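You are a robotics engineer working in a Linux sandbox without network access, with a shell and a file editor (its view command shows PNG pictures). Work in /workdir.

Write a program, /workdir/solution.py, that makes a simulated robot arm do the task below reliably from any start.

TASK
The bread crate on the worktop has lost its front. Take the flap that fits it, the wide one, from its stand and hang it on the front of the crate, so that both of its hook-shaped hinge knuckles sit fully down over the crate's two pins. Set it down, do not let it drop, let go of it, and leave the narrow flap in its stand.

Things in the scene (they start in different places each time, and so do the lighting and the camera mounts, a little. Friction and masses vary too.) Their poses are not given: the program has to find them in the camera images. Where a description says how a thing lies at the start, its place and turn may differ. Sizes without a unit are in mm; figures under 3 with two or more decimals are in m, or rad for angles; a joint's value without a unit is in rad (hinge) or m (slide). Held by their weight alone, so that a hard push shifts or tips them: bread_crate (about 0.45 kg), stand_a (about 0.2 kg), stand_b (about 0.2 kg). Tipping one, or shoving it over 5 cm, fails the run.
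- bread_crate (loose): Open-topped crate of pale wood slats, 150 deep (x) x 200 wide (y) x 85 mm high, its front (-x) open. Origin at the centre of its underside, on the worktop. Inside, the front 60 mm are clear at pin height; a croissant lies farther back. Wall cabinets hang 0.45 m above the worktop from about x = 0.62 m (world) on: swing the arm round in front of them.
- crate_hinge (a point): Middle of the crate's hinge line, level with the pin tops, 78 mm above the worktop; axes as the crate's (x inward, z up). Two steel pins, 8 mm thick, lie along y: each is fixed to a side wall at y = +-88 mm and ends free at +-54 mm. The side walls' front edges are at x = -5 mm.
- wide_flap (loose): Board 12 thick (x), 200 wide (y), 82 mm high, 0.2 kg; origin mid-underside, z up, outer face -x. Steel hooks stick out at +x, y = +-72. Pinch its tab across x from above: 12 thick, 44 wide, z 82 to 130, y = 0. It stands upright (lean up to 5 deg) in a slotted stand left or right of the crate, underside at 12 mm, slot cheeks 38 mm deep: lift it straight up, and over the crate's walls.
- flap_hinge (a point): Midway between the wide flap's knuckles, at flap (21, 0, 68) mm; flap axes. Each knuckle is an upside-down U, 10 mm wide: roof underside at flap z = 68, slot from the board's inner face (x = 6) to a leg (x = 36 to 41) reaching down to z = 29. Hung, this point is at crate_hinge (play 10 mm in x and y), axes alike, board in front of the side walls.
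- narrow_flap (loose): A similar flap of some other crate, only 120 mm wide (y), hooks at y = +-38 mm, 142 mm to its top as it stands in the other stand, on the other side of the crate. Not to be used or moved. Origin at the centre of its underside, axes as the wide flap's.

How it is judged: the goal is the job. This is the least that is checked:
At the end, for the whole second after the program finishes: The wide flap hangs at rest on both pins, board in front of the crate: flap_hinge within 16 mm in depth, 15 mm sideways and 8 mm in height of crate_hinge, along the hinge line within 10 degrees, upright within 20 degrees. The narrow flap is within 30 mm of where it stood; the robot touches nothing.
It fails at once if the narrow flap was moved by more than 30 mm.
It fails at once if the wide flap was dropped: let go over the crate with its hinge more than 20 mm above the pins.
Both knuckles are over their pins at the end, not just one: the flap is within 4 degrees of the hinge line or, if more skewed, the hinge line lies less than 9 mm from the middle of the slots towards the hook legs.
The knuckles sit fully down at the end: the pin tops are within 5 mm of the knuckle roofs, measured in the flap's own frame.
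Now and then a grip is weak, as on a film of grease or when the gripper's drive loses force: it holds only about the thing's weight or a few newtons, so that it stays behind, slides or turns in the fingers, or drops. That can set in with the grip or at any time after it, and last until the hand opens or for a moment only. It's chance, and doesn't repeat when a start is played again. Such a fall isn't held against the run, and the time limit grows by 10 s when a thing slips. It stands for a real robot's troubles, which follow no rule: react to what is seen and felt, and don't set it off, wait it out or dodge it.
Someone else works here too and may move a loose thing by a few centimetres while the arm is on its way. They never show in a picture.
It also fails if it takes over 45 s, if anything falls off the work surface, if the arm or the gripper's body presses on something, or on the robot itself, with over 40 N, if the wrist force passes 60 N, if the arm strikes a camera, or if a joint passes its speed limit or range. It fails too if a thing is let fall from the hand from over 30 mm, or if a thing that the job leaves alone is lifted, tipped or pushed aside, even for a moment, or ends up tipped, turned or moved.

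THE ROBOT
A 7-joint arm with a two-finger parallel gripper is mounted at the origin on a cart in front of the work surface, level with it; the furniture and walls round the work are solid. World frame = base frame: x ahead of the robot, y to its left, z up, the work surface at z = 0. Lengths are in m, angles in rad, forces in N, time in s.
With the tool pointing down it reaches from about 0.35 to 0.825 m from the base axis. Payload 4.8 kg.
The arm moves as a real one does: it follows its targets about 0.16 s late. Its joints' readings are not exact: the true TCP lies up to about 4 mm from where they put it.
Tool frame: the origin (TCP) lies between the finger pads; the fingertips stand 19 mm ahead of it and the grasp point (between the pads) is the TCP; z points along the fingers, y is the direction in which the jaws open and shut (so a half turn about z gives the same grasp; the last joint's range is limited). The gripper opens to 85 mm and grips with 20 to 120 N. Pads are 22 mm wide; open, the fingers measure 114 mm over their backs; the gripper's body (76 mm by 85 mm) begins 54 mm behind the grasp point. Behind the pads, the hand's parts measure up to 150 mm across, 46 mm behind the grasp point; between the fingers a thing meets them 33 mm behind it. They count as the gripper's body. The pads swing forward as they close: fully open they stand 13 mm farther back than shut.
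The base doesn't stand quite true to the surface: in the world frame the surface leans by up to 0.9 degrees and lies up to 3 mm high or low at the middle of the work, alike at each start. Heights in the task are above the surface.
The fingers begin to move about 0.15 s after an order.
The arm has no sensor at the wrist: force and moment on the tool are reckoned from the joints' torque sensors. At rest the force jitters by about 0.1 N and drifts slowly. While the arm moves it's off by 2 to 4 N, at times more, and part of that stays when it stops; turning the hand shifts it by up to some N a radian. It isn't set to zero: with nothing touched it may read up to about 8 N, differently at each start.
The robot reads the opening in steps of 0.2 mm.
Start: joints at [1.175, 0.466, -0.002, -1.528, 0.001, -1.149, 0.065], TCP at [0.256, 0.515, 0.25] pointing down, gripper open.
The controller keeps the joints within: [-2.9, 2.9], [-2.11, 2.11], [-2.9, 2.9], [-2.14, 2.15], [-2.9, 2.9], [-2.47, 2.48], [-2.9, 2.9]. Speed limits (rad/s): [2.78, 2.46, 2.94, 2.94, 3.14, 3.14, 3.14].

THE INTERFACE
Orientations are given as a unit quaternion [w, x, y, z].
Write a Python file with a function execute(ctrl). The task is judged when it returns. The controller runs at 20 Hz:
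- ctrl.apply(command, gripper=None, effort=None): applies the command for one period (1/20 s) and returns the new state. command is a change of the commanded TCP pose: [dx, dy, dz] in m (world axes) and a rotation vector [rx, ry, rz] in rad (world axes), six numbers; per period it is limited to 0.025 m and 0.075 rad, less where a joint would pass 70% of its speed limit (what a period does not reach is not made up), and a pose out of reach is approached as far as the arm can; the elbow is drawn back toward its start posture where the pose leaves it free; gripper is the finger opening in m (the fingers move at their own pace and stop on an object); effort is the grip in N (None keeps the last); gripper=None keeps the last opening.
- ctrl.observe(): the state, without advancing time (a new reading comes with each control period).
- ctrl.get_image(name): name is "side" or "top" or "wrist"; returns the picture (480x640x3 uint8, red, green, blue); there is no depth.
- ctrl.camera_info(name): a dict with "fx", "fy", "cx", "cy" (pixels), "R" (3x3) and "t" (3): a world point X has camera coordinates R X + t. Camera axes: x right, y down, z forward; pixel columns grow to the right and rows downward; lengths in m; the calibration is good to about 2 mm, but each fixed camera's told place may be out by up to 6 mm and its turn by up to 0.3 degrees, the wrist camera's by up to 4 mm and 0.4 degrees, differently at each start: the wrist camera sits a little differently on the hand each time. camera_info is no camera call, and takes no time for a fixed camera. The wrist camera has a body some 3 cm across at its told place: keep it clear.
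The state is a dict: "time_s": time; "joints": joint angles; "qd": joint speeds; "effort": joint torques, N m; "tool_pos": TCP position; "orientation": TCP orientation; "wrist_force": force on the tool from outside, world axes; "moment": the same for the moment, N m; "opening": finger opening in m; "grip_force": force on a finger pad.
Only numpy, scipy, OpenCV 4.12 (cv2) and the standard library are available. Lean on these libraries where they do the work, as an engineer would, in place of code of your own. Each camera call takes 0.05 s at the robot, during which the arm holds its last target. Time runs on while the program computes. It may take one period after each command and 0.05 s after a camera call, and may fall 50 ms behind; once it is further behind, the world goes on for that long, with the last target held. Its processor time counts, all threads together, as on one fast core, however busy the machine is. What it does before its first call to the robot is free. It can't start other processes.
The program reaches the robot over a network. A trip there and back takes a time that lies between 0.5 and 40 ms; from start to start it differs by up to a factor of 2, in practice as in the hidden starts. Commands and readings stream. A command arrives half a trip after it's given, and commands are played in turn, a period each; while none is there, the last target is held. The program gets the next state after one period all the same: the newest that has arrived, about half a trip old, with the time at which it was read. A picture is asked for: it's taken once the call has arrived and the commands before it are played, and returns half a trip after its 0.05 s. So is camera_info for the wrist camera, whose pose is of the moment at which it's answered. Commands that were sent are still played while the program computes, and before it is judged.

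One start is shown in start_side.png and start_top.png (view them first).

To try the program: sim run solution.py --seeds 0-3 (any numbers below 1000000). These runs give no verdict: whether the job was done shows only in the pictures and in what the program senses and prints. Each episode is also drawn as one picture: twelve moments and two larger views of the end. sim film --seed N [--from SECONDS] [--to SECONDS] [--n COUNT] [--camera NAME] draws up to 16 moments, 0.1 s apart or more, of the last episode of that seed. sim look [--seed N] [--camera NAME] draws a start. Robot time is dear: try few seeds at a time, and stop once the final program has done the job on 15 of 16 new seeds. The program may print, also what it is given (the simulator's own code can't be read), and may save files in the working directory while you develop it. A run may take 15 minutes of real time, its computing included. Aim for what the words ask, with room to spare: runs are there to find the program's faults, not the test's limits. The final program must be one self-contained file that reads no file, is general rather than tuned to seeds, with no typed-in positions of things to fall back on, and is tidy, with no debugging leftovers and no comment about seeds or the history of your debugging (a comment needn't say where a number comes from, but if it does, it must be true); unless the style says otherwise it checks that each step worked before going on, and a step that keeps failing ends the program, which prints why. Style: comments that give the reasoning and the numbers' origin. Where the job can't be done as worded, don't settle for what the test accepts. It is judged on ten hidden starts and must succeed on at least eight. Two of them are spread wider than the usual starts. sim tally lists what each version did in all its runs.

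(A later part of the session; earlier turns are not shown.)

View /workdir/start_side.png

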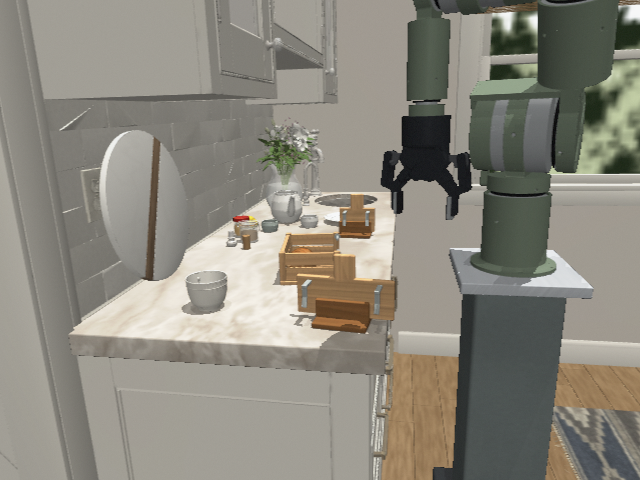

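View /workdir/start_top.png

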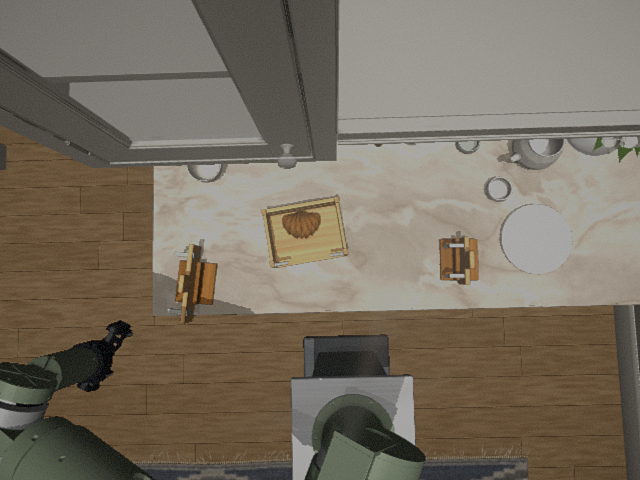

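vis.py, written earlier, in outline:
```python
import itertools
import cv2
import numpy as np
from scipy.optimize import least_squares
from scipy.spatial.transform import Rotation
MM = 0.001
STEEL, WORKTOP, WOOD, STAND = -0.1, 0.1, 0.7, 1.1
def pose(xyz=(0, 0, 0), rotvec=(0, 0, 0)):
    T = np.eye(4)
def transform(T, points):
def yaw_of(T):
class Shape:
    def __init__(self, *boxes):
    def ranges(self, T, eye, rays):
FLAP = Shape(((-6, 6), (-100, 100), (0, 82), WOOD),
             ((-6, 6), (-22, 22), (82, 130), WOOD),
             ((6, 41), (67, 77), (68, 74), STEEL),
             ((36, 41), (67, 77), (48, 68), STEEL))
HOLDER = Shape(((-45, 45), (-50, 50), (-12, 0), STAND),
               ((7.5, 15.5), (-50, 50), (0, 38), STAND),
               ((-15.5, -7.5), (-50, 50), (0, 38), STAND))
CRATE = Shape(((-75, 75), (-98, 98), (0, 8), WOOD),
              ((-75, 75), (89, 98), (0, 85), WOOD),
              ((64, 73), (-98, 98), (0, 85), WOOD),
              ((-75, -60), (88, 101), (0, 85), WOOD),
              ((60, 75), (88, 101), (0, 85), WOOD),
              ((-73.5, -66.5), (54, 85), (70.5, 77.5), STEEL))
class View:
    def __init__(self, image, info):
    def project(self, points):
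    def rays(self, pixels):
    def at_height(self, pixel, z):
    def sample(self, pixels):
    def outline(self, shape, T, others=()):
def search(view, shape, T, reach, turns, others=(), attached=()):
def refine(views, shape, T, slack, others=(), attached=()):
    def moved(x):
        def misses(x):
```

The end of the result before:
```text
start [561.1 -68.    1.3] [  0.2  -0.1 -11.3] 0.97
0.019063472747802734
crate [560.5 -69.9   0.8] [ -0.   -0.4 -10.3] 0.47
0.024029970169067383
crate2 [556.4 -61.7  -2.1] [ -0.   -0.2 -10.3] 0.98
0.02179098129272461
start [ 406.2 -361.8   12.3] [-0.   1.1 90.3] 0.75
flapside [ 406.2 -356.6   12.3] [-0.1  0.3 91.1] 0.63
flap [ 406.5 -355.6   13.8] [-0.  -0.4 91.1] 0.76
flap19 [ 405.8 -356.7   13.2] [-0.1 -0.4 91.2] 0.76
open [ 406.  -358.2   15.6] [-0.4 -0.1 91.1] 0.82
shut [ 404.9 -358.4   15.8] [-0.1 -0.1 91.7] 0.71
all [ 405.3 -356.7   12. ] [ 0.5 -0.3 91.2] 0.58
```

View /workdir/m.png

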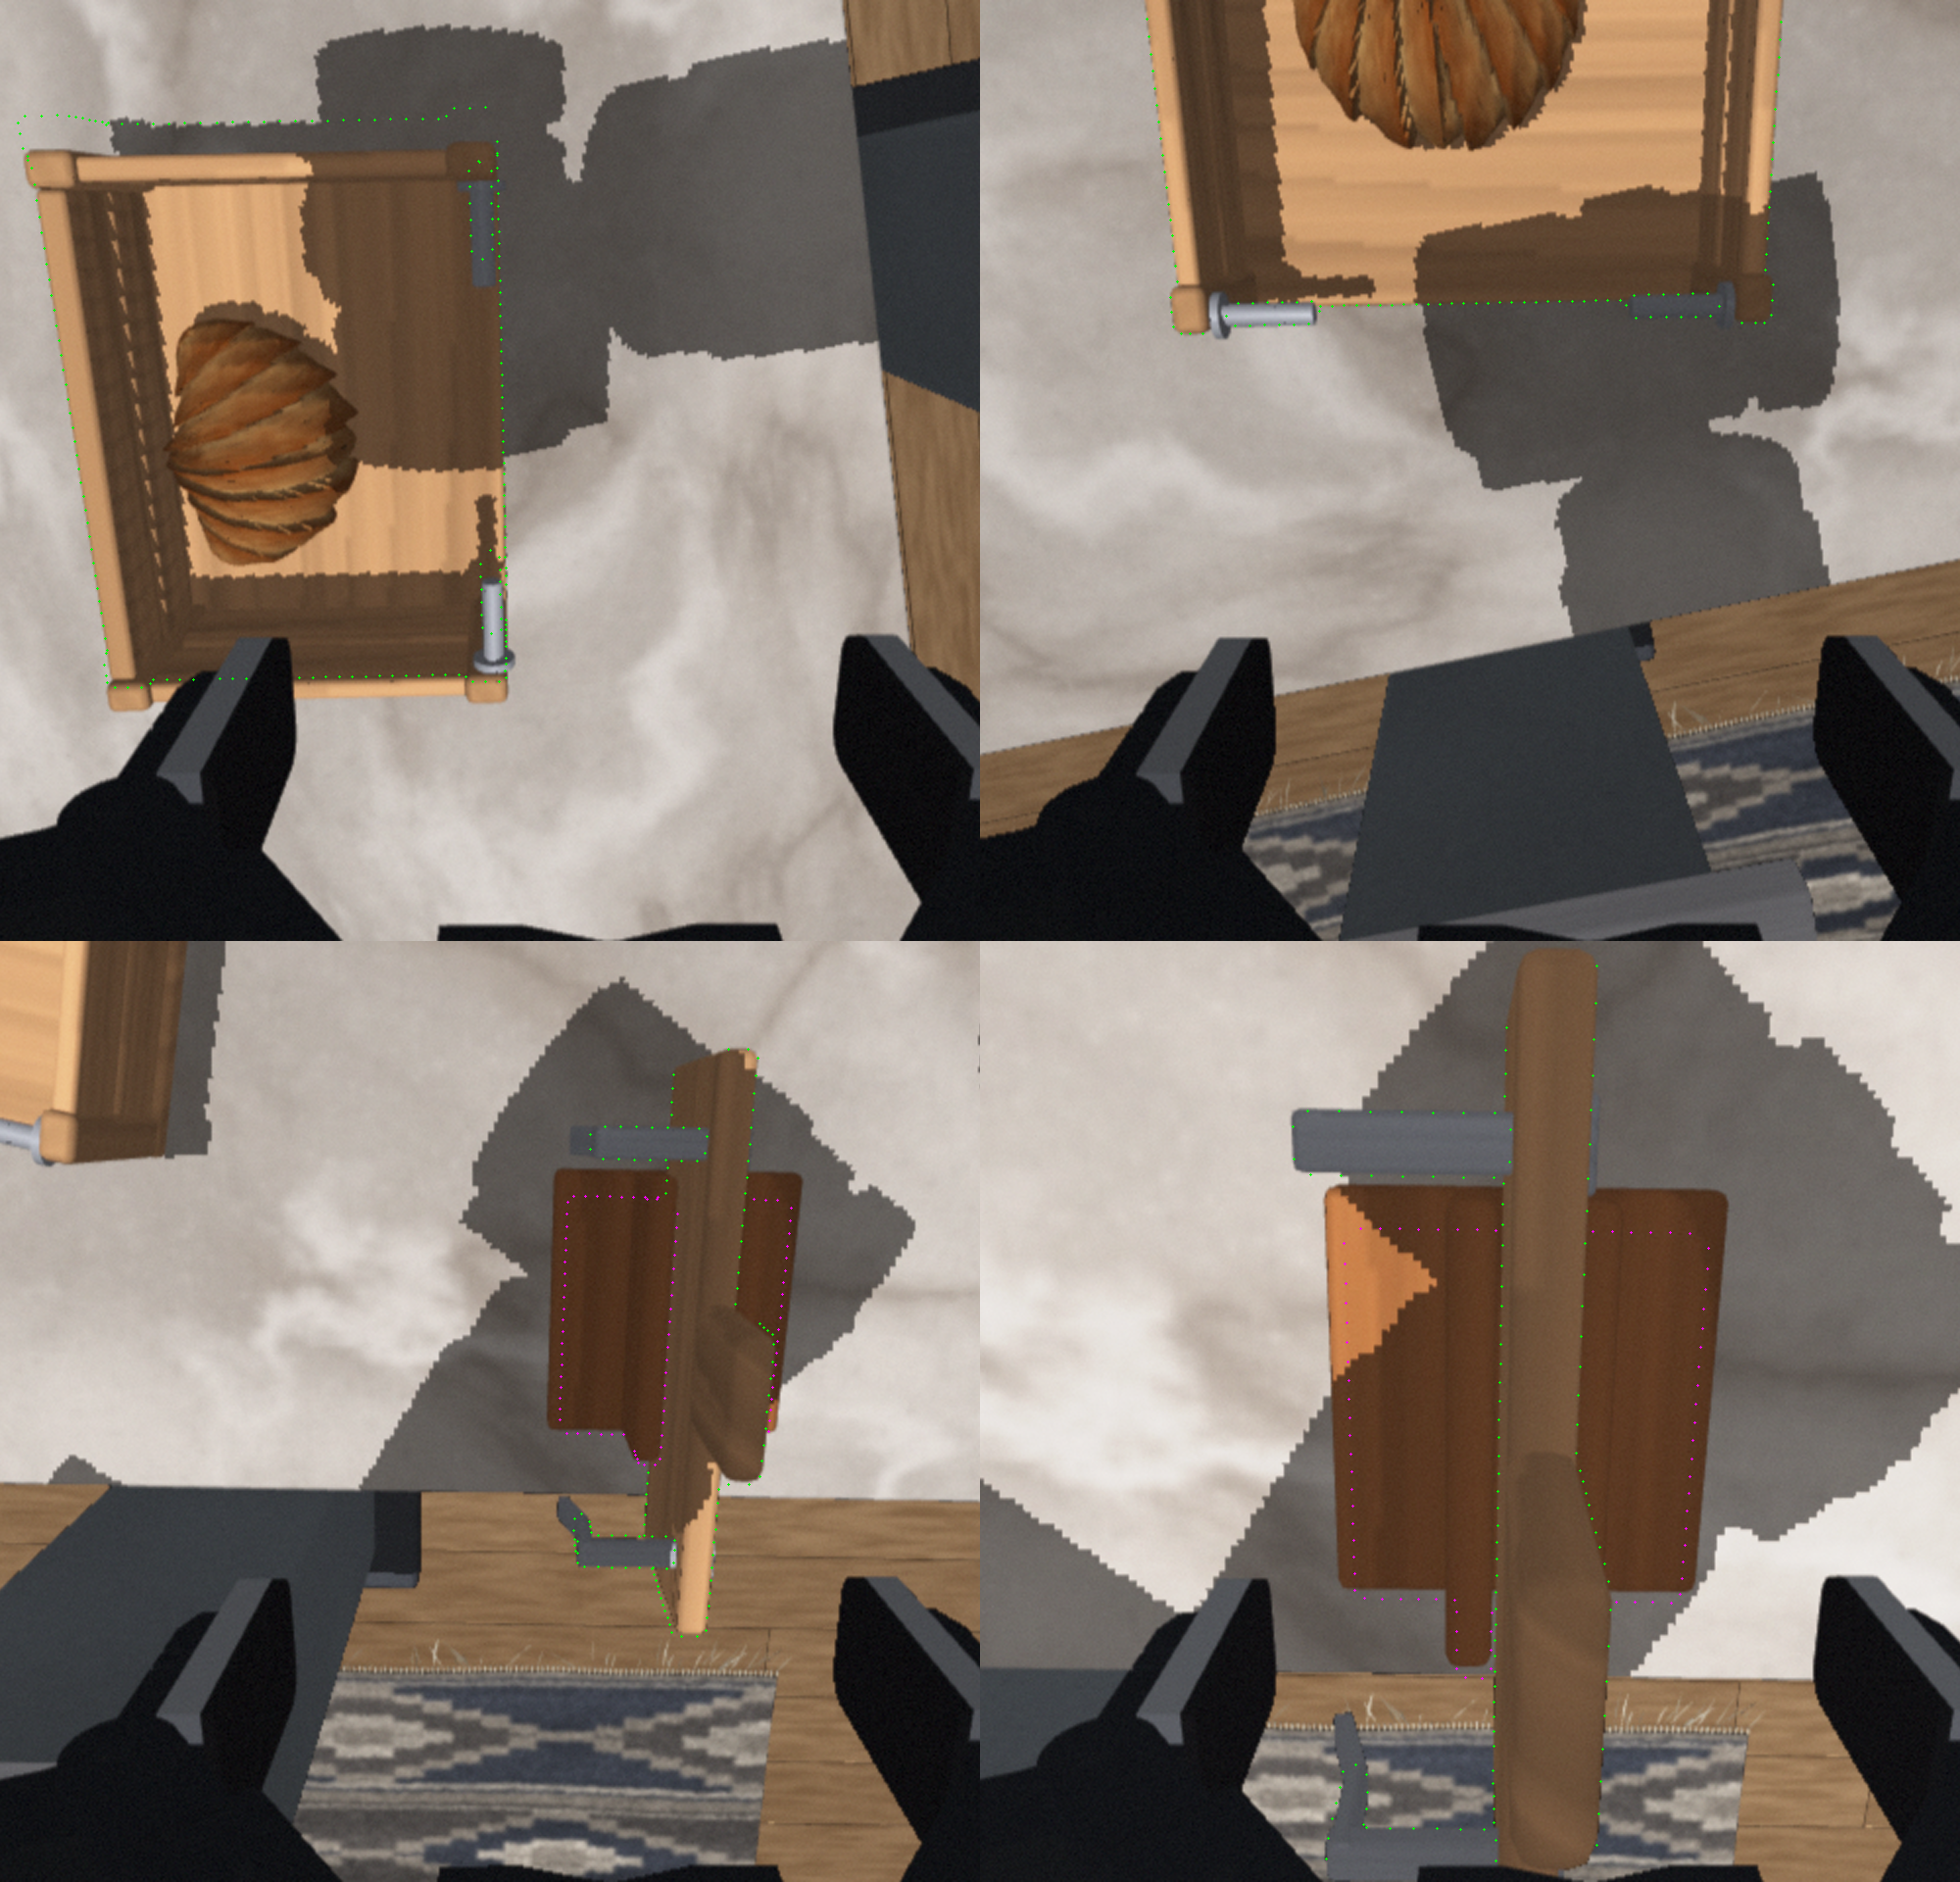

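```bash
cd /workdir; cat > vis.py <<'E'
import itertools

import cv2
import numpy as np
from scipy.optimize import least_squares
from scipy.spatial.transform import Rotation

cv2.setNumThreads(1)  # all threads' time is charged, so more of them gain nothing

MM = 0.001
DEG = np.pi / 180
UP = np.array([0.0, 0.0, 1.0])

# "Tint" is log(red / blue). Shade scales both channels alike, so the tint ignores the hard
# shadows. These are rough values read from the pictures; only their differences are used.
STEEL, WORKTOP, WOOD, STAND = -0.1, 0.1, 0.7, 1.1


def pose(xyz=(0, 0, 0), rotvec=(0, 0, 0)):
    T = np.eye(4)
    T[:3, :3] = Rotation.from_rotvec(rotvec).as_matrix()
    T[:3, 3] = xyz
    return T


def transform(T, points):
    return np.asarray(points) @ T[:3, :3].T + T[:3, 3]


def turned(T, rotvec, about):
    """T turned by a world rotation vector about a world point."""
    return pose(about, rotvec) @ pose(-np.asarray(about)) @ T


def yaw_of(T):
    """Heading of a thing, taken from its y axis so that a lean does not disturb it."""
    return np.arctan2(-T[0, 1], T[1, 1])


class Shape:
    """A thing made of rounded boxes, each given as (x span, y span, z span, edge radius, tint)
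    in mm and mirrored in y. Its edges are sampled every 4 mm."""

    def __init__(self, *boxes):
        rows = np.array([[*x, *span, *z, radius, tint] for x, y, z, radius, tint in boxes
                         for span in sorted({y, (-y[1], -y[0])})], float)
        self.low, self.high = rows[:, 0:6:2] * MM, rows[:, 1:6:2] * MM
        self.radius, self.tint = rows[:, 6] * MM, rows[:, 7]
        self.centre = (self.low + self.high) / 2
        unit = np.eye(3)
        samples = []
        for box, centre in enumerate(self.centre):
            core = self.high[box] - centre - self.radius[box]
            for axis, sign_a, sign_b in itertools.product(range(3), (-1, 1), (-1, 1)):
                a, b = sign_a * unit[axis - 1], sign_b * unit[axis - 2]
                count = round(2 * core[axis] / (4 * MM))
                for s in np.linspace(-1, 1, 2 * count + 1)[1::2]:
                    samples.append((centre + core * (a + b + s * unit[axis]), unit[axis], a, b, box))
        self.points, self.along, self.face_a, self.face_b, self.box = map(np.array, zip(*samples))

    def ranges(self, T, eye, rays):
        """How far each ray runs to each box (slab test); inf for a miss."""
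        eye = (eye - T[:3, 3]) @ T[:3, :3]
        rays = (rays @ T[:3, :3]).T[:, :, None] + 1e-12
        a, b = (self.low - eye).T[:, None] / rays, (self.high - eye).T[:, None] / rays
        enter, leave = np.minimum(a, b).max(0), np.maximum(a, b).min(0)
        return np.where((enter < leave) & (enter > 0), enter, np.inf)


# Sizes are the task's. What it leaves out (edge radii, the thickness of the hooks' roofs, the
# crate's slats and corner posts, the stand) was measured in wrist pictures.
FLAP = Shape(((-6, 6), (-100, 100), (0, 82), 3, WOOD),      # board
             ((-6, 6), (-22, 22), (76, 130), 3, WOOD),      # tab
             ((6, 41), (67, 77), (68, 74), 1, STEEL),       # hook roofs
             ((36, 41), (67, 77), (48, 70), 1, STEEL))      # hook legs, down to where they flare
HOLDER = Shape(((-50, 50), (-55, 55), (-12, 0), 2, STAND),  # the stand, in the flap's frame
               ((7.5, 17.5), (-55, 55), (0, 38), 2, STAND),
               ((-17.5, -7.5), (-55, 55), (0, 38), 2, STAND))
CRATE = Shape(((-75, 75), (-98, 98), (0, 8), 1, WOOD),      # floor
              ((-72, 72), (89, 98), (0, 85), 2, WOOD),      # side walls
              ((64, 73), (-98, 98), (0, 85), 2, WOOD),      # back wall
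              ((-75, -60), (88, 101), (0, 85), 2, WOOD),    # corner posts
              ((60, 75), (88, 101), (0, 85), 2, WOOD),
              ((-74, -66), (54, 86), (70, 78), 3.9, STEEL))  # pins


class View:
    """One picture with its calibration."""

    def __init__(self, image, info):
        rgb = image.astype(np.float32) + 8  # the offset calms the ratio in near-black pixels
        self.tint = cv2.GaussianBlur(np.log(rgb[..., 0] / rgb[..., 2]), (0, 0), 0.7)
        self.black = cv2.blur(image[..., 0], (3, 3)) < 25  # the gripper, where it hides things
        K = np.array([[info["fx"], 0, info["cx"]], [0, info["fy"], info["cy"]], [0, 0, 1]])
        R, t = np.array(info["R"]), np.array(info["t"])
        self.focal = info["fx"]
        self.P = K @ np.c_[R, t]
        self.unproject = np.linalg.inv(K @ R)
        self.eye = -R.T @ t
        self.frame = pose(self.eye, Rotation.from_matrix(R.T).as_rotvec())

    def project(self, points):
        h = points @ self.P[:, :3].T + self.P[:, 3]
        return h[..., :2] / h[..., 2:]

    def rays(self, pixels):
        return np.c_[pixels, np.ones(len(pixels))] @ self.unproject.T

    def at_height(self, pixels, z):
        rays = self.rays(pixels)
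        return self.eye + rays * (z - self.eye[2]) / rays[:, 2:]

    def pixels_per_mm(self, T):
        return self.focal * MM / np.linalg.norm(transform(T, 70 * MM * UP) - self.eye)

    def sample(self, pixels):
        return cv2.remap(self.tint, pixels.astype(np.float32), None, cv2.INTER_LINEAR,
                         borderMode=cv2.BORDER_REPLICATE)

    def outline(self, shape, T, others=()):
        """The points of a shape's outline that should show as a step in tint, given the other
        (shape, pose) pairs that may hide or back it: the points in the shape's frame, their
        pixels, their outward normals in the picture, and the step from outside to inside."""
        sight = shape.points - transform(np.linalg.inv(T), self.eye)
        rim = np.sum(sight * shape.face_a, 1) * np.sum(sight * shape.face_b, 1) < 0
        out = np.cross(sight[rim], shape.along[rim])
        out /= np.linalg.norm(out, axis=1, keepdims=True)
        out *= np.sign(np.sum(out * (shape.face_a + shape.face_b)[rim], 1))[:, None]
        box = shape.box[rim]
        points = shape.points[rim] + shape.radius[box, None] * out
        pixels = self.project(transform(T, points))
        tangents = self.project(transform(T, points + MM * shape.along[rim])) - pixels
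        lengths = np.linalg.norm(tangents, axis=1) + 1e-9
        normals = tangents[:, ::-1] * [1, -1] / lengths[:, None]
        outward = self.project(transform(T, points + MM * out)) - pixels
        normals *= np.sign(np.sum(outward * normals, 1))[:, None]

        # One ray just inside and one outside each point tell what is seen on either side.
        scene = [(shape, T), *others]
        gap = max(2, 2 * self.pixels_per_mm(T))
        rays = self.rays(np.vstack([pixels - 0.5 * normals, pixels + gap * normals]))
        ranges = [s.ranges(Ts, self.eye, rays) for s, Ts in scene] + [np.full((len(rays), 1), 99)]
        inside, outside = np.hstack(ranges).argmin(1).reshape(2, -1)
        tints = np.concatenate([s.tint for s, _ in scene] + [[WORKTOP]])
        steps = tints[inside] - tints[outside]
        u, v = np.round(pixels - 2 * normals).astype(int).T
        keep = (inside == box) & (steps != 0) & (lengths > 0.2 * lengths.max())  # not end-on
        keep &= np.all((pixels > 2) & (pixels < [637, 477]), 1)
        keep &= ~self.black[v.clip(0, 479), u.clip(0, 639)]
        return points[keep], pixels[keep], normals[keep], steps[keep]


def grid(axis_a, span_a, axis_b, span_b):
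    """Shifts 4 mm apart in a plane; the spans are (from, to) in mm."""
    a, b = np.meshgrid(*(np.arange(low, high + 1, 4) * MM for low, high in (span_a, span_b)))
    return a.reshape(-1, 1) * axis_a + b.reshape(-1, 1) * axis_b


def level_grid(reach):
    return grid([1, 0, 0], (-reach, reach), [0, 1, 0], (-reach, reach))


def search(view, shape, starts, shifts, others=(), attached=()):
    """Coarse step: of all start poses with all shifts, the one whose outline best lies on tint
    steps. `attached` shapes share the pose and count too. Returns (score from 0 to 1, pose)."""
    best = (0.0, starts[0])
    for T in starts:
        parts = [shape, *attached]
        outlines = [view.outline(part, T, [*others, *((p, T) for p in parts if p is not part)])
                    for part in parts]
        points, _, normals, steps = (np.concatenate(column)[::2] for column in zip(*outlines))
        if len(points) < 10:
            continue
        h = (transform(T, points) @ view.P[:, :3].T + view.P[:, 3]).astype(np.float32)
        h = h + (shifts @ view.P[:, :3].T).astype(np.float32)[:, None]
        pixels = h[..., :2] / h[..., 2:]
        across = (normals * max(1.5, 3 * view.pixels_per_mm(T))).astype(np.float32)
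        seen = view.sample(pixels - across) - view.sample(pixels + across)
        # The faint steel-on-worktop steps are easily mimicked by the marble, so they count less.
        scores = np.clip(seen * np.sign(steps), 0, np.abs(steps)).sum(1) / np.abs(steps).sum()
        if scores.max() > best[0]:
            best = (scores.max(), pose(shifts[scores.argmax()]) @ T)
    return best


def find_edges(view, pixels, normals, steps, reach):
    """Looks up to `reach` pixels along each normal for the expected step in tint. Returns the
    pixels where the steps lie, and which of them are clear enough to use."""
    half = int(2 * max(2, reach)) + 2
    offsets = np.arange(-half, half + 1) / 2
    profile = view.sample(pixels[:, None] + offsets[:, None] * normals[:, None])
    seen = (profile[:, :-4] - profile[:, 4:]) * np.sign(steps)[:, None]
    offsets = offsets[2:-2]
    share = seen / np.abs(steps)[:, None]
    peak = (np.minimum(share, 1) + 0.1 * seen - 0.3 * np.abs(offsets) / offsets[-1]).argmax(1)
    weights = np.maximum(seen, 0) ** 2 * (np.abs(offsets - offsets[peak, None]) <= 1.5) + 1e-9
    offset = weights @ offsets / weights.sum(1)
    return pixels + offset[:, None] * normals, share[np.arange(len(peak)), peak] > 0.35


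def refine(view, shape, T, slack, others=(), attached=()):
    """Fine step: least-squares fit of the outline to the picture's edges, looking ever nearer.
    `slack` is how far each of the six coordinates (mm and degrees, in the shape's axes) may be
    expected to be off; it holds those that the picture shows poorly. Returns (share of the
    outline that lies on an edge, pose)."""
    slack = np.array(slack) * np.repeat([MM, DEG], 3)
    scale = view.pixels_per_mm(T)
    noise = max(1, 0.6 * scale)  # a pixel, or from close by the shapes' own error of 0.6 mm

    def moved(x):
        return T @ pose(*(x * slack).reshape(2, 3))

    def misses(x):
        return np.sum((view.project(transform(moved(x), points)) - edges) * normals, 1) / noise

    def residuals(x):
        # Cauchy loss on the edges only, halved since neighbouring samples err alike.
        r = misses(x)
        return np.r_[0.5 * np.sign(r) * width * np.sqrt(np.log1p((r / width) ** 2)), x]

    x = np.zeros(6)
    for reach in (6, 4, 2.5, 1.5):
        Tx = moved(x)
        points, pixels, normals, steps = view.outline(
            shape, Tx, [*others, *((s, Tx) for s in attached)])
        if len(points) < 20:
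            return 0.0, T
        edges, clear = find_edges(view, pixels, normals, steps, reach * scale)
        points, edges, normals = points[clear], edges[clear], normals[clear]
        width = max(1, reach / 2)
        x = least_squares(residuals, x, method="lm", max_nfev=60, ftol=1e-3).x
    return np.sum(np.abs(misses(x)) < 1.5) / len(clear), moved(x)
E
cat > tu.py <<'E'
import pickle,time,cv2,numpy as np
from scipy.spatial.transform import Rotation
np.set_printoptions(precision=1,suppress=True)
def draw(im,v,sh,T,others=(),k=2):
    o=cv2.resize(im[:,:,::-1],None,fx=k,fy=k,interpolation=cv2.INTER_CUBIC)
    for s,Ts in [(sh,T),*others]:
        p,px,n,st=v.outline(s,Ts,[x for x in [(sh,T),*others] if x[0] is not s])
        for q in px: cv2.circle(o,tuple(np.round((q+.5)*k-.5).astype(int)),1,(0,255,0) if s is sh else (255,0,255),-1)
    return o
def pr(n,T,q): print(n,T[:3,3]*1000,np.degrees(Rotation.from_matrix(T[:3,:3]).as_euler('xyz')),np.round(np.array(q)*100))
E
cat > t1.py <<'E'
from vis import *
from tu import *
L,_=pickle.load(open('d/e0.pkl','rb'));N={D['name']:D for D in L}
C=pose([.49+.07*.98,-.0567-.07*.198,0],[0,0,np.radians(-11.4)]);F=pose([.406,-.3595,.012],[0,0,np.radians(91)])
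O=[]
for n,c in [('start','top'),('flapside','wrist'),('flap','wrist'),('flap19','wrist'),('open','wrist'),('shut','wrist')]:
    v=View(*N[n][c]);t=time.time()
    s,T=search(v,FLAP,[turned(F,a*DEG*UP,F[:3,3]) for a in range(-18,19,3)],level_grid(60),attached=[HOLDER])
    q,T=refine(v,FLAP,T,[5,5,5,.5,3,3],attached=[HOLDER]);pr(n,T,[s,q,time.time()-t])
    if n in('flapside',):O.append(draw(N[n][c][0],v,FLAP,T,[(HOLDER,T)]))
H=np.linalg.inv(v.frame)@T
for n in ['start','crate','crate2','over','over18','over15','down']:
    c='top' if n=='start' else 'wrist'
    v=View(*N[n][c]);t=time.time();o=[]
    if n[0] in 'od':
        q,Fh=refine(v,FLAP,v.frame@H,[5,5,5,2,1,1]);pr('   held',Fh@pose([.021,0,.068]),q);o=[(FLAP,Fh)]
    s,T=search(v,CRATE,[turned(C,a*DEG*UP,C[:3,3]) for a in range(-18,19,3)],level_grid(60),o)
    q,T=refine(v,CRATE,T,[5,5,5,.5,.5,3],o);pr(n,T@pose([-.07,0,.078]),[s,q,time.time()-t])
    if n in('crate','over18','down'):O.append(draw(N[n][c][0],v,CRATE,T,o))
cv2.imwrite('m.png',np.vstack([np.hstack([o[:,50:1000] for o in O[:2]]),np.hstack([o[:,50:1000] for o in O[2:]])]))
E
python3 t1.py
```

View /workdir/m.png

```text
start [ 406.2 -361.2   12.8] [-0.   0.4 90.3] [48. 76. 10.]
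flapside [ 406.3 -356.    12.8] [-0.2 -0.4 91. ] [57. 74. 10.]
flap [ 407.  -355.6   15.1] [-0.2 -0.5 91.1] [63. 74. 10.]
flap19 [ 406.  -356.6   14.2] [-0.2 -0.5 91.2] [67. 79. 10.]
open [ 406.1 -358.    14.7] [-0.2 -0.4 91.1] [69. 79. 10.]
shut [ 405.6 -358.4   14.2] [-0.2 -0.4 91.7] [66. 76.  9.]
start [492.3 -54.5  80.5] [  0.2  -0.1 -11.3] [59. 99.  9.]
crate [492.7 -48.1  79.7] [  0.   -0.4 -10.3] [60. 85. 10.]
crate2 [487.4 -49.2  77.4] [  0.   -0.1 -10.3] [70. 95.  7.]
   held [492.5 -53.3 201.7] [ -0.8  -0.4 -11.4] 84.0
over [491.1 -48.1  77.5] [  0.4  -0.  -10.3] [56. 86. 13.]
   held [491.5 -55.  140.3] [ -0.7  -0.3 -11.6] 83.0
over18 [492.7 -48.1  79.9] [  0.4  -0.4 -10.5] [56. 86. 13.]
   held [490.1 -54.9 109.2] [ -0.8  -0.2 -11.6] 82.0
over15 [491.4 -49.   75.8] [ -0.   -0.3 -10.6] [61. 86. 11.]
   held [490.8 -55.4  81. ] [ -0.9  -0.4 -11.5] 82.0
down [464.3 -44.5  77.5] [  0.    0.1 -10.3] [58. 58.  9.]
```

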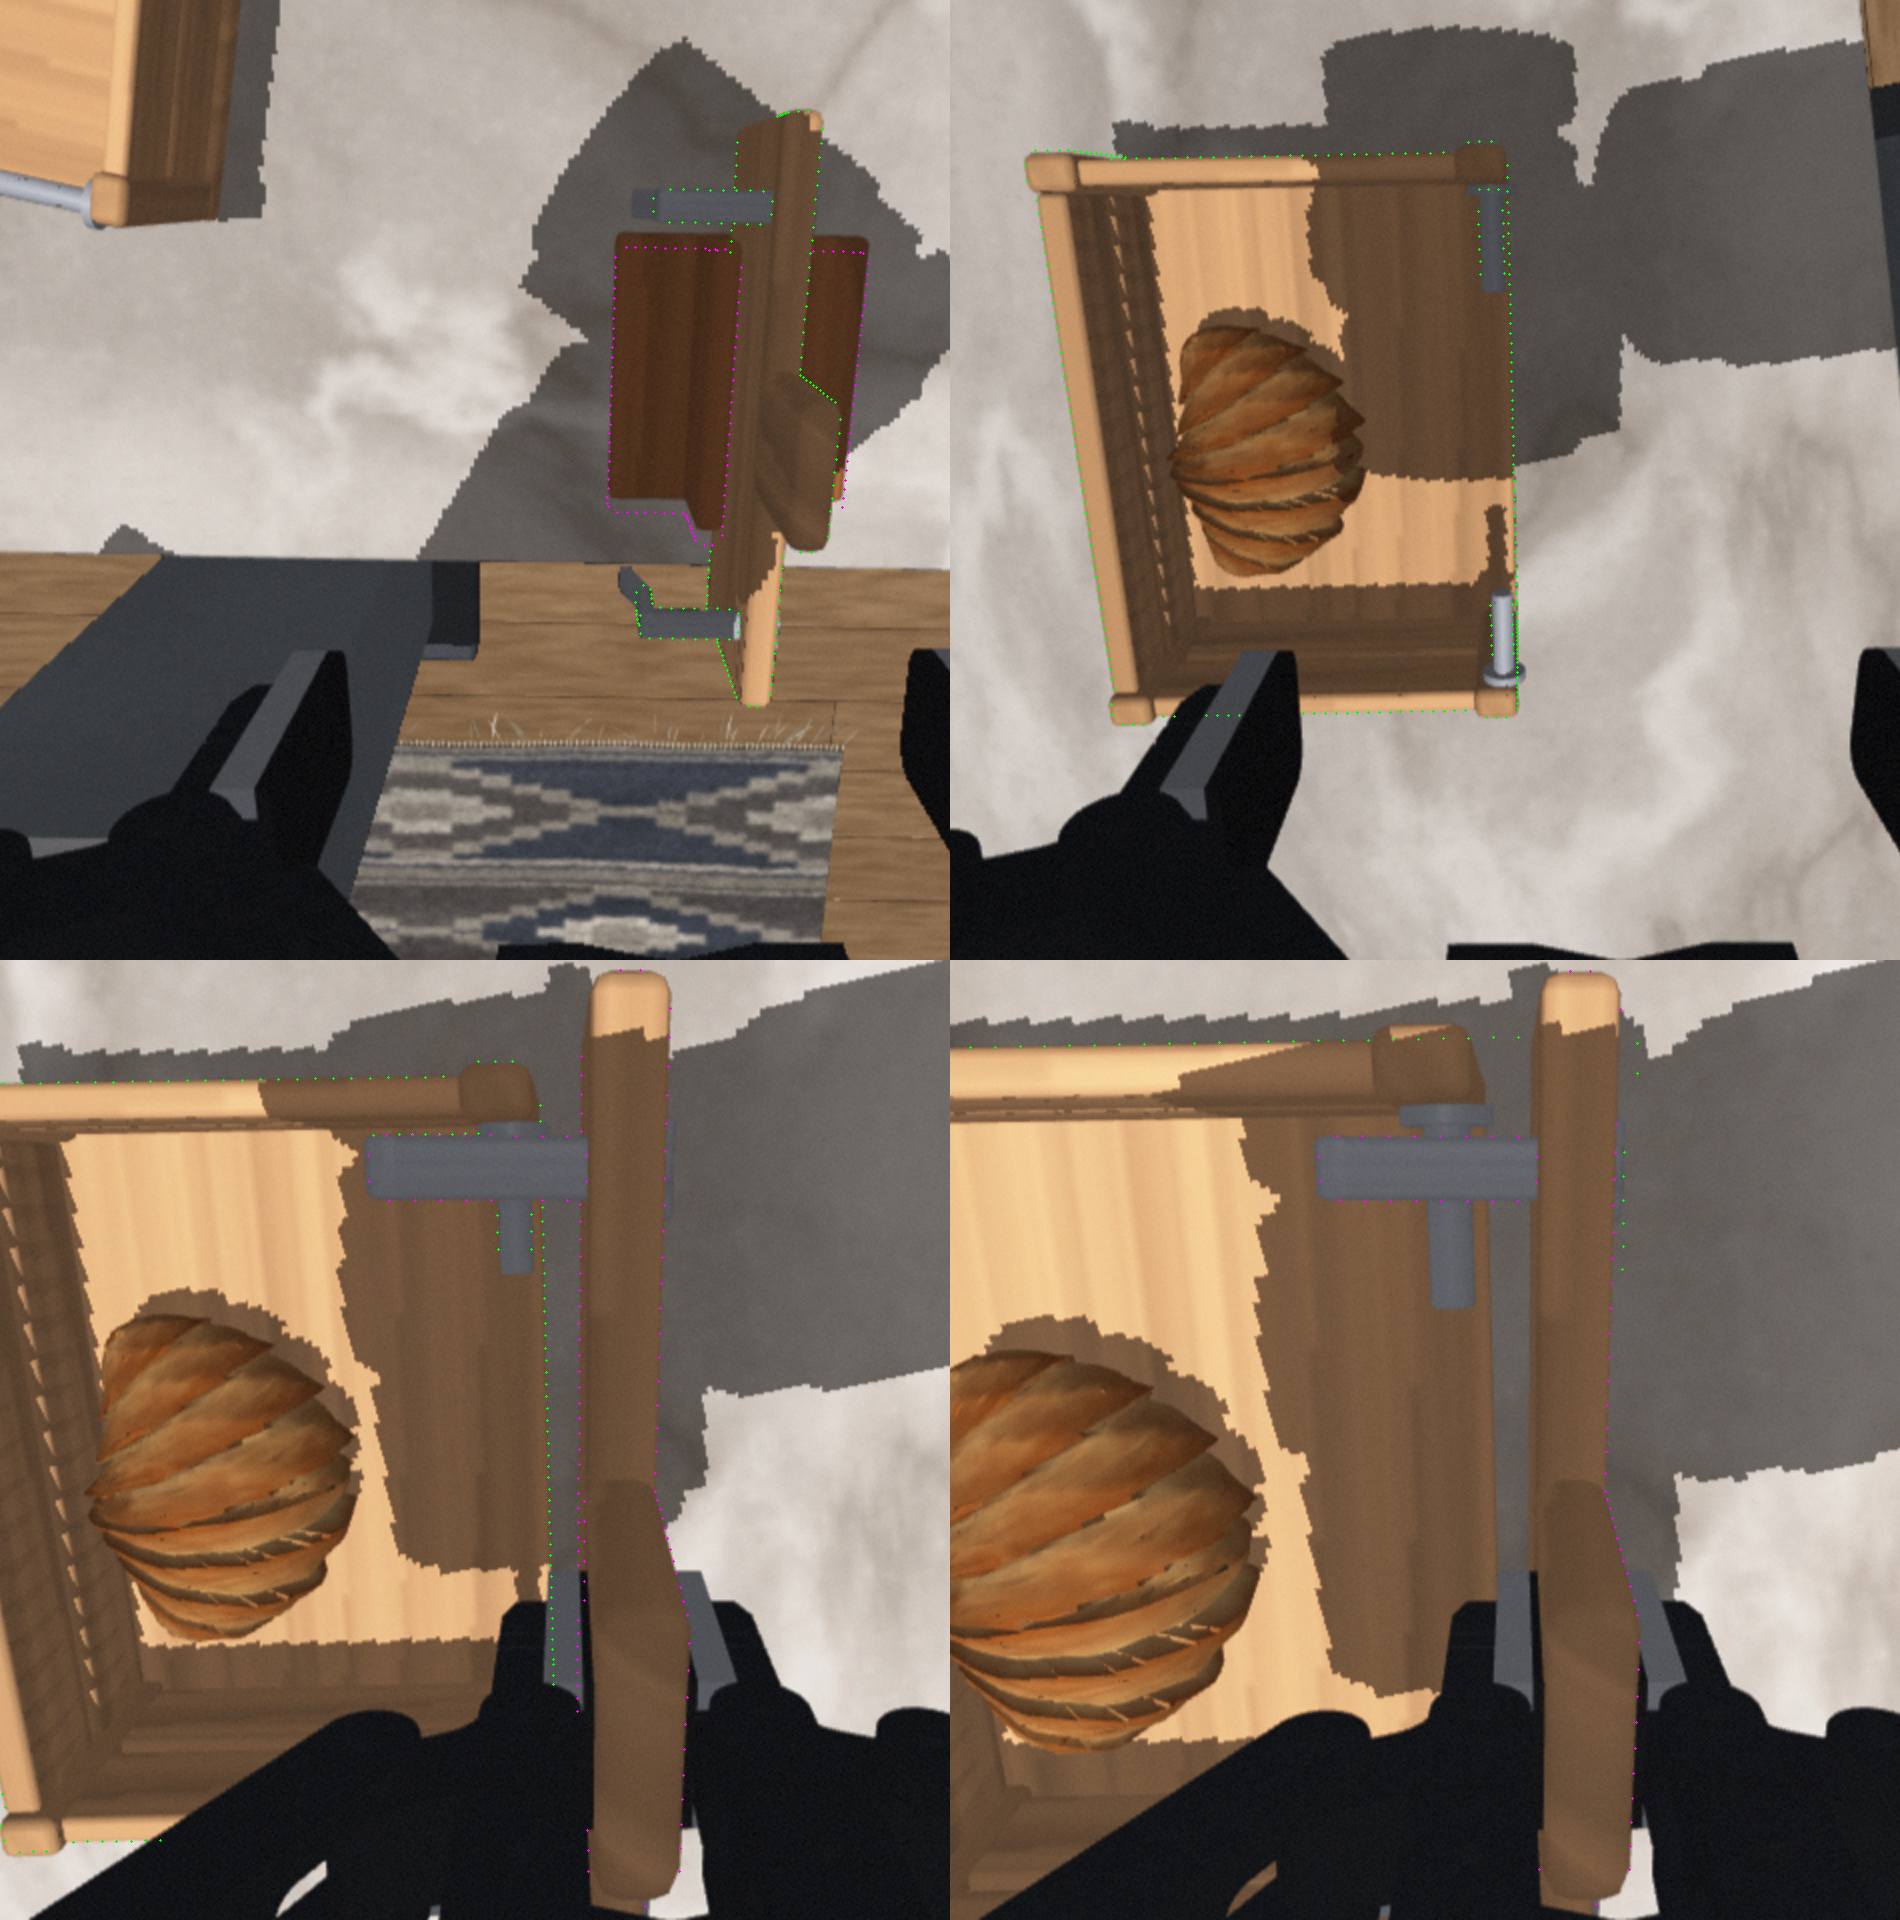

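```bash
cd /workdir; python3 - <<'E'
s=open('vis.py').read()
a=s.index("        parts = [shape, *attached]");b=s.index("        if len(points) < 10:")
s=s[:a]+"""        outline = view.outline(shape, T, [*others, *((s, T) for s in attached)])
        points, _, normals, steps = (column[::2] for column in outline)
"""+s[b:]
s=s.replace("""steps. `attached` shapes share the pose and count too. Returns (score from 0 to 1, pose).""","""steps. `attached` shapes share its pose as a backdrop. Returns (score from 0 to 1, pose).""")
s=s.replace("(((-75, 75), (-98, 98), (0, 8), 1, WOOD)","(((-74, 74), (-97, 97), (0, 8), 1, WOOD)").replace("((-72, 72), (89, 98), (0, 85), 2","((-72, 72), (89, 98), (0, 84), 2")
s=s.replace("((-75, -60), (88, 101), (0, 85), 2","((-75, -60), (88, 100), (0, 85), 2").replace("((60, 75), (88, 101), (0, 85), 2","((60, 75), (88, 100), (0, 85), 2")
open('vis.py','w').write(s)
E
cat > main.py <<'E'


FLAP_HINGE = pose(np.array([21, 0, 68]) * MM)
CRATE_HINGE = pose(np.array([-70, 0, 78]) * MM)
GRIP_HEIGHT = 107 * MM
GRIP_FORCE = 60
OPEN = 85 * MM
PERIOD = 0.05


class Setback(Exception):
    """A step did not work; the job is taken up again from what is then seen and felt."""


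def turns(T, span, step, axis=UP, about=None):
    about = T[:3, 3] if about is None else about
    return [turned(T, angle * DEG * axis, about) for angle in np.arange(-span, span + 1, step)]


def raised(T, height):
    return pose(height * UP) @ T


def difference(a, b):
    """Shift and rotation vector, in world axes, that take pose a to pose b."""
    return np.r_[b[:3, 3] - a[:3, 3], Rotation.from_matrix(b[:3, :3] @ a[:3, :3].T).as_rotvec()]


def survey(view):
    level = np.median(view.tint[view.tint < 0.45])
    wood = (view.tint > level + 0.3).astype(np.uint8)
    v, u = np.indices(wood.shape).reshape(2, -1)
    ground = view.at_height(np.c_[u, v], 0).reshape(*wood.shape, 3)
    wood[(ground[..., 0] < 0.335) | (np.linalg.norm(ground, axis=2) > 0.85)] = 0
    wood = cv2.morphologyEx(wood, cv2.MORPH_CLOSE, np.ones((5, 5), np.uint8))
    depth = cv2.distanceTransform(wood, cv2.DIST_L2, 5)
    spots = []
    for _ in range(3):
        _, radius, _, pixel = cv2.minMaxLoc(depth)
        spots.append(view.at_height([pixel], 0.04)[0] * [1, 1, 0])
        cv2.circle(depth, pixel, int(1.7 * radius) + 2, 0, -1)
    _, crate = search(view, CRATE, turns(pose(spots[0]), 60, 4), level_grid(40))
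    q, crate = refine(view, CRATE, crate, (5, 5, 2, 0.3, 0.3, 3))
    fits = [search(view, FLAP, turns(pose(spot + 12 * MM * UP), 180, 4), level_grid(32), attached=[HOLDER])
            for spot in spots[1:]]
    score, flap = max(fits, key=lambda fit: fit[0])
    q2, flap = refine(view, FLAP, flap, (5, 5, 2, 0.3, 2, 3), attached=[HOLDER])
    LOG('survey', crate, q); LOG('   flap', flap, [q2] + [f[0] for f in fits])
    return crate, flap


class Arm:
    def __init__(self, ctrl):
        self.ctrl = ctrl
        self.state = ctrl.observe()
        self.target = self.tool
        self.opening, self.effort = OPEN, GRIP_FORCE
        self.camera = np.linalg.inv(self.tool) @ self.look().frame

    @property
    def tool(self):
        turn = Rotation.from_quat(self.state["orientation"], scalar_first=True)
        return pose(self.state["tool_pos"], turn.as_rotvec())

    @property
    def force(self):
        return np.array(self.state["wrist_force"])

    def look(self, name="wrist"):
        return View(self.ctrl.get_image(name), self.ctrl.camera_info(name))

    def tool_in(self, view):
        return view.frame @ np.linalg.inv(self.camera)

    def step(self, goal=None):
        change = np.zeros(6) if goal is None else difference(self.target, goal)
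        change /= max(1, np.linalg.norm(change[:3]) / 0.025, np.linalg.norm(change[3:]) / 0.075)
        self.target = pose(change[:3]) @ turned(self.target, change[3:], self.target[:3, 3])
        self.state = self.ctrl.apply(change, gripper=self.opening, effort=self.effort)

    def settle(self):
        for tick in range(12):
            self.step()
            if tick >= 3 and np.abs(self.state["qd"]).max() < 0.02:
                break

    def move(self, goal, speed=0.3, spin=1.1, watch=None):
        start = self.target
        change = difference(start, goal)
        distance, angle = np.linalg.norm(change.reshape(2, 3), axis=1)
        duration = max(1.5 * distance / speed, 1.5 * angle / spin, np.sqrt(6 * distance / 1.5))
        keep_out = min(0.40, np.hypot(*start[:2, 3]), np.hypot(*goal[:2, 3]))
        forces = [self.force]
        for s in np.linspace(0, 1, int(duration / PERIOD) + 2)[1:]:
            part = change * (3 * s ** 2 - 2 * s ** 3)
            T = pose(part[:3]) @ turned(start, part[3:], start[:3, 3])
            T[:2, 3] *= max(1, keep_out / np.hypot(*T[:2, 3]))
            self.step(T)
            forces = forces[-4:] + [self.force]
            if np.linalg.norm(forces[-1] - forces[0]) > 15:
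                self.step(pose(-2 * MM * change[:3] / (distance + 1e-9)) @ self.tool)
                raise Setback("the arm ran into something")
            if watch:
                watch()
        self.settle()

    def press_down(self, distance):
        start, before = self.target, self.force[2]
        for depth in np.r_[np.arange(0, distance, 0.5 * MM), [distance] * 5]:
            self.step(raised(start, -depth))
            if self.force[2] - before > 4:
                self.step(raised(start, self.tool[2, 3] - start[2, 3]))
                return True
        return False

    def set_fingers(self, opening):
        self.opening = opening
        for tick in range(20):
            before = self.state["opening"]
            self.step()
            if tick >= 4 and abs(self.state["opening"] - before) < 0.3 * MM:
                break


class Job:
    def __init__(self, ctrl):
        self.arm = Arm(ctrl)
        self.crate, self.flap = survey(self.arm.look("top"))
        self.held = None

    def grasp_pose(self, flap):
        base = transform(flap, 19 * MM * UP)
        heading = yaw_of(flap) - np.pi / 2
        if np.cos(heading) < 0:
            heading += np.pi
        return pose(base + (GRIP_HEIGHT - 19 * MM) * UP, heading * UP) @ pose(rotvec=(np.pi, 0, 0))

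    def see_flap(self, reach):
        view = self.arm.look()
        score, T = search(view, FLAP, turns(self.flap, 21, 3), level_grid(reach), attached=[HOLDER])
        fit, T = refine(view, FLAP, T, (5, 5, 4, 0.5, 3, 3), attached=[HOLDER])
        LOG('flap', T, [score, fit])
        if fit < 0.45:
            raise Setback("the wide flap is not where it was expected")
        self.flap = T

    def see_held(self, view):
        tool = self.arm.tool_in(view)
        T = tool @ self.held
        shifts = grid(T[:3, 1], (-12, 12), T[:3, 2], (-36, 8))
        score, T = search(view, FLAP, turns(T, 0, 3, T[:3, 0], tool[:3, 3]), shifts)
        fit, T = refine(view, FLAP, T, (3, 5, 5, 2, 0.5, 1))
        before, self.held = self.held, np.linalg.inv(tool) @ T
        LOG('held', np.linalg.inv(self.held), [score, fit, self.arm.state['grip_force']])
        return T, self.held[2, 3] - before[2, 3]

    def check_grip(self):
        if self.arm.state["opening"] < 8 * MM:
            self.held = None
            raise Setback("the flap has left the fingers")

    def pick(self):
        arm = self.arm
        arm.opening = OPEN
        arm.move(raised(self.grasp_pose(self.flap), 0.10), speed=0.45, spin=1.2)
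        self.see_flap(72)
        for _ in range(3):
            hover = raised(self.grasp_pose(self.flap), 0.055)
            arm.move(hover)
            self.see_flap(48)
            if np.linalg.norm(difference(hover, self.grasp_pose(self.flap))[:2]) < 8 * MM:
                break
        grasp = self.grasp_pose(self.flap)
        arm.move(grasp, speed=0.12)
        arm.set_fingers(0)
        if abs(arm.state["opening"] - 12 * MM) > 3 * MM:
            raise Setback("the fingers did not close on the tab")
        upright = pose(grasp[:3, 3] - GRIP_HEIGHT * UP, yaw_of(self.flap) * UP)
        self.held = np.linalg.inv(grasp) @ upright
        self.see_held(arm.look())
        arm.move(raised(grasp, 25 * MM), speed=0.1)
        _, slid = self.see_held(arm.look())
        if slid > 4 * MM:
            arm.move(raised(grasp, slid), speed=0.1)
            self.held = None
            raise Setback("the flap slid in the fingers")
        arm.move(raised(grasp, 0.105), speed=0.2, watch=self.check_grip)

    def over_pins(self, height):
        hinge = pose(transform(self.crate @ CRATE_HINGE, [2 * MM, 0, 0]) + height * UP, yaw_of(self.crate) * UP)
        return hinge @ np.linalg.inv(self.held @ FLAP_HINGE)

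    def see_crate(self, reach):
        view = self.arm.look()
        flap, _ = self.see_held(view)
        others = [(FLAP, flap)]
        T, score = self.crate, 0
        if reach:
            score, T = search(view, CRATE, turns(T, 21, 3), level_grid(reach), others)
        fit, T = refine(view, CRATE, T, (5, 5, 4 if reach else 1, 0.3, 0.3, 3), others)
        LOG('crate', T, [score, fit])
        LOG('  rel', np.linalg.inv(T @ CRATE_HINGE) @ flap @ FLAP_HINGE, [])
        if fit < 0.6:
            raise Setback("the crate is not where it was expected")
        self.crate = T

    def hang(self):
        arm = self.arm
        arm.move(self.over_pins(0.105), watch=self.check_grip)
        self.see_crate(72)
        if np.linalg.norm(difference(arm.target, self.over_pins(0.105))[:2]) > 12 * MM:
            arm.move(self.over_pins(0.105), watch=self.check_grip)
            self.see_crate(24)
        arm.move(self.over_pins(0.050), speed=0.12, watch=self.check_grip)
        self.see_crate(0)
        arm.move(self.over_pins(0.007), speed=0.08, watch=self.check_grip)
        felt = arm.press_down(14 * MM)
        LOG('felt', arm.tool, [felt])
        self.see_crate(0)
        for opening in np.arange(12, 36, 3) * MM:
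            arm.opening = opening
            arm.step()
        arm.set_fingers(70 * MM)
        self.held = None
        arm.move(raised(arm.target, 0.10), speed=0.25)
        arm.look()


def execute(ctrl):
    job = Job(ctrl)
    for attempt in range(4):
        try:
            if job.held is None:
                job.pick()
            job.hang()
            return
        except Setback as why:
            print(f"{job.arm.state['time_s']:.1f} s: {why}")
            if job.held is None:
                job.arm.set_fingers(OPEN)
            T = job.arm.target
            job.arm.move(raised(T, 0.225 - T[2, 3]), speed=0.2)
            for c in ('top','side','wrist'): job.arm.look(c)
E
cat > wrap.py <<'E'


import pickle, os, time as _t
_C = [None]; _LOG = []
def LOG(n, T, q):
    _LOG.append('%5.1f %-8s %s %s %s' % (_C[0].observe()['time_s'] if _C[0] else 0, n, np.round(T[:3,3]*1000,1), np.round(np.degrees(Rotation.from_matrix(T[:3,:3]).as_euler('xyz')),1), np.round(np.array(q,float),2)))
class _W:
    def __init__(s,c): s.c=c; s.S=[]; s.I=[]
    def observe(s): return s.c.observe()
    def apply(s,*a,**k):
        r=s.c.apply(*a,**k); s.S.append((r,a,k)); return r
    def get_image(s,n): s.im=s.c.get_image(n); return s.im
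    def camera_info(s,n):
        ci=s.c.camera_info(n); s.I.append((n,s.im,ci,s.c.observe())); return ci
_ex=execute
def execute(ctrl):
    np.set_printoptions(suppress=True)
    w=_W(ctrl); _C[0]=w
    try: _ex(w)
    finally:
        key='%06d'%(int(w.I[1][1].astype(np.int64)[::7,::7].sum())%1000000)
        print('log',key,'end',round(ctrl.observe()['time_s'],1),'min grip',[round(min([r['grip_force'] for (r,a,k),(r0,_,_) in zip(w.S[3:],w.S) if k['gripper']==0 and r0['opening']<.013 and r['opening']>.008]+[99]),1)])
        open(f'd/{key}.txt','w').write('\n'.join(_LOG)+'\n')
        pickle.dump((w.S,w.I),open(f'd/{key}.pkl','wb'))
E
cat vis.py main.py wrap.py > dev.py; python3 -c "
from dev import *
import dev,time
L,_=pickle.load(open('d/e0.pkl','rb'))
im,ci=L[0]['top']
np.set_printoptions(suppress=True)
for k in range(1,7):
    t=time.time();survey(View(cv2.imread(f'pics/look_{k}.png')[:,:,::-1],ci));print(time.time()-t)
t=time.time();survey(View(cv2.imread('start_top.png')[:,:,::-1],ci))
print('\n'.join(dev._LOG))
"
```

```text
0.4960958957672119
0.47015953063964844
0.4630587100982666
0.45833444595336914
0.469069242477417
0.4535355567932129
  0.0 survey   [389. 627.   0.] [ 0.  -0.   0.3] 0.17
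  0.0    flap  [ 406.1 -361.4   12.1] [-0.   0.4 90.3] [0.76 0.25 0.52]
  0.0 survey   [395.9 649.5   0.1] [-0.   0.   2.7] 0.18
  0.0    flap  [ 562.6 -270.9   11.8] [ -0.1   0.7 101.8] [0.88 0.26 0.59]
  0.0 survey   [387.5 626.2  -0.1] [ 0.  -0.   1.6] 0.18
  0.0    flap  [ 538.9 -236.6   11.6] [ 0.   0.8 75.3] [0.84 0.23 0.58]
  0.0 survey   [394.2 623.5  -0.1] [0.  0.  2.8] 0.18
  0.0    flap  [482.5 274.4  12. ] [ 0.   0.2 48.7] [0.13 0.26 0.27]
  0.0 survey   [442.4 649.5   0.1] [-0.   0.   2.3] 0.16
  0.0    flap  [ 547.1 -246.9   12.1] [ 0.   0.5 71.7] [0.8  0.33 0.54]
  0.0 survey   [385.8 630.   -0.1] [ 0.  -0.   0.6] 0.17
  0.0    flap  [463.5 186.6  11.7] [-0.  -1.2 56.4] [0.7  0.27 0.56]
  0.0 survey   [466.2 628.9   0.1] [-0.  -0.   1.5] 0.15
  0.0    flap  [384.2 411.8  12. ] [ 0.   0.1 84.6] [0.7  0.15 0.47]
```

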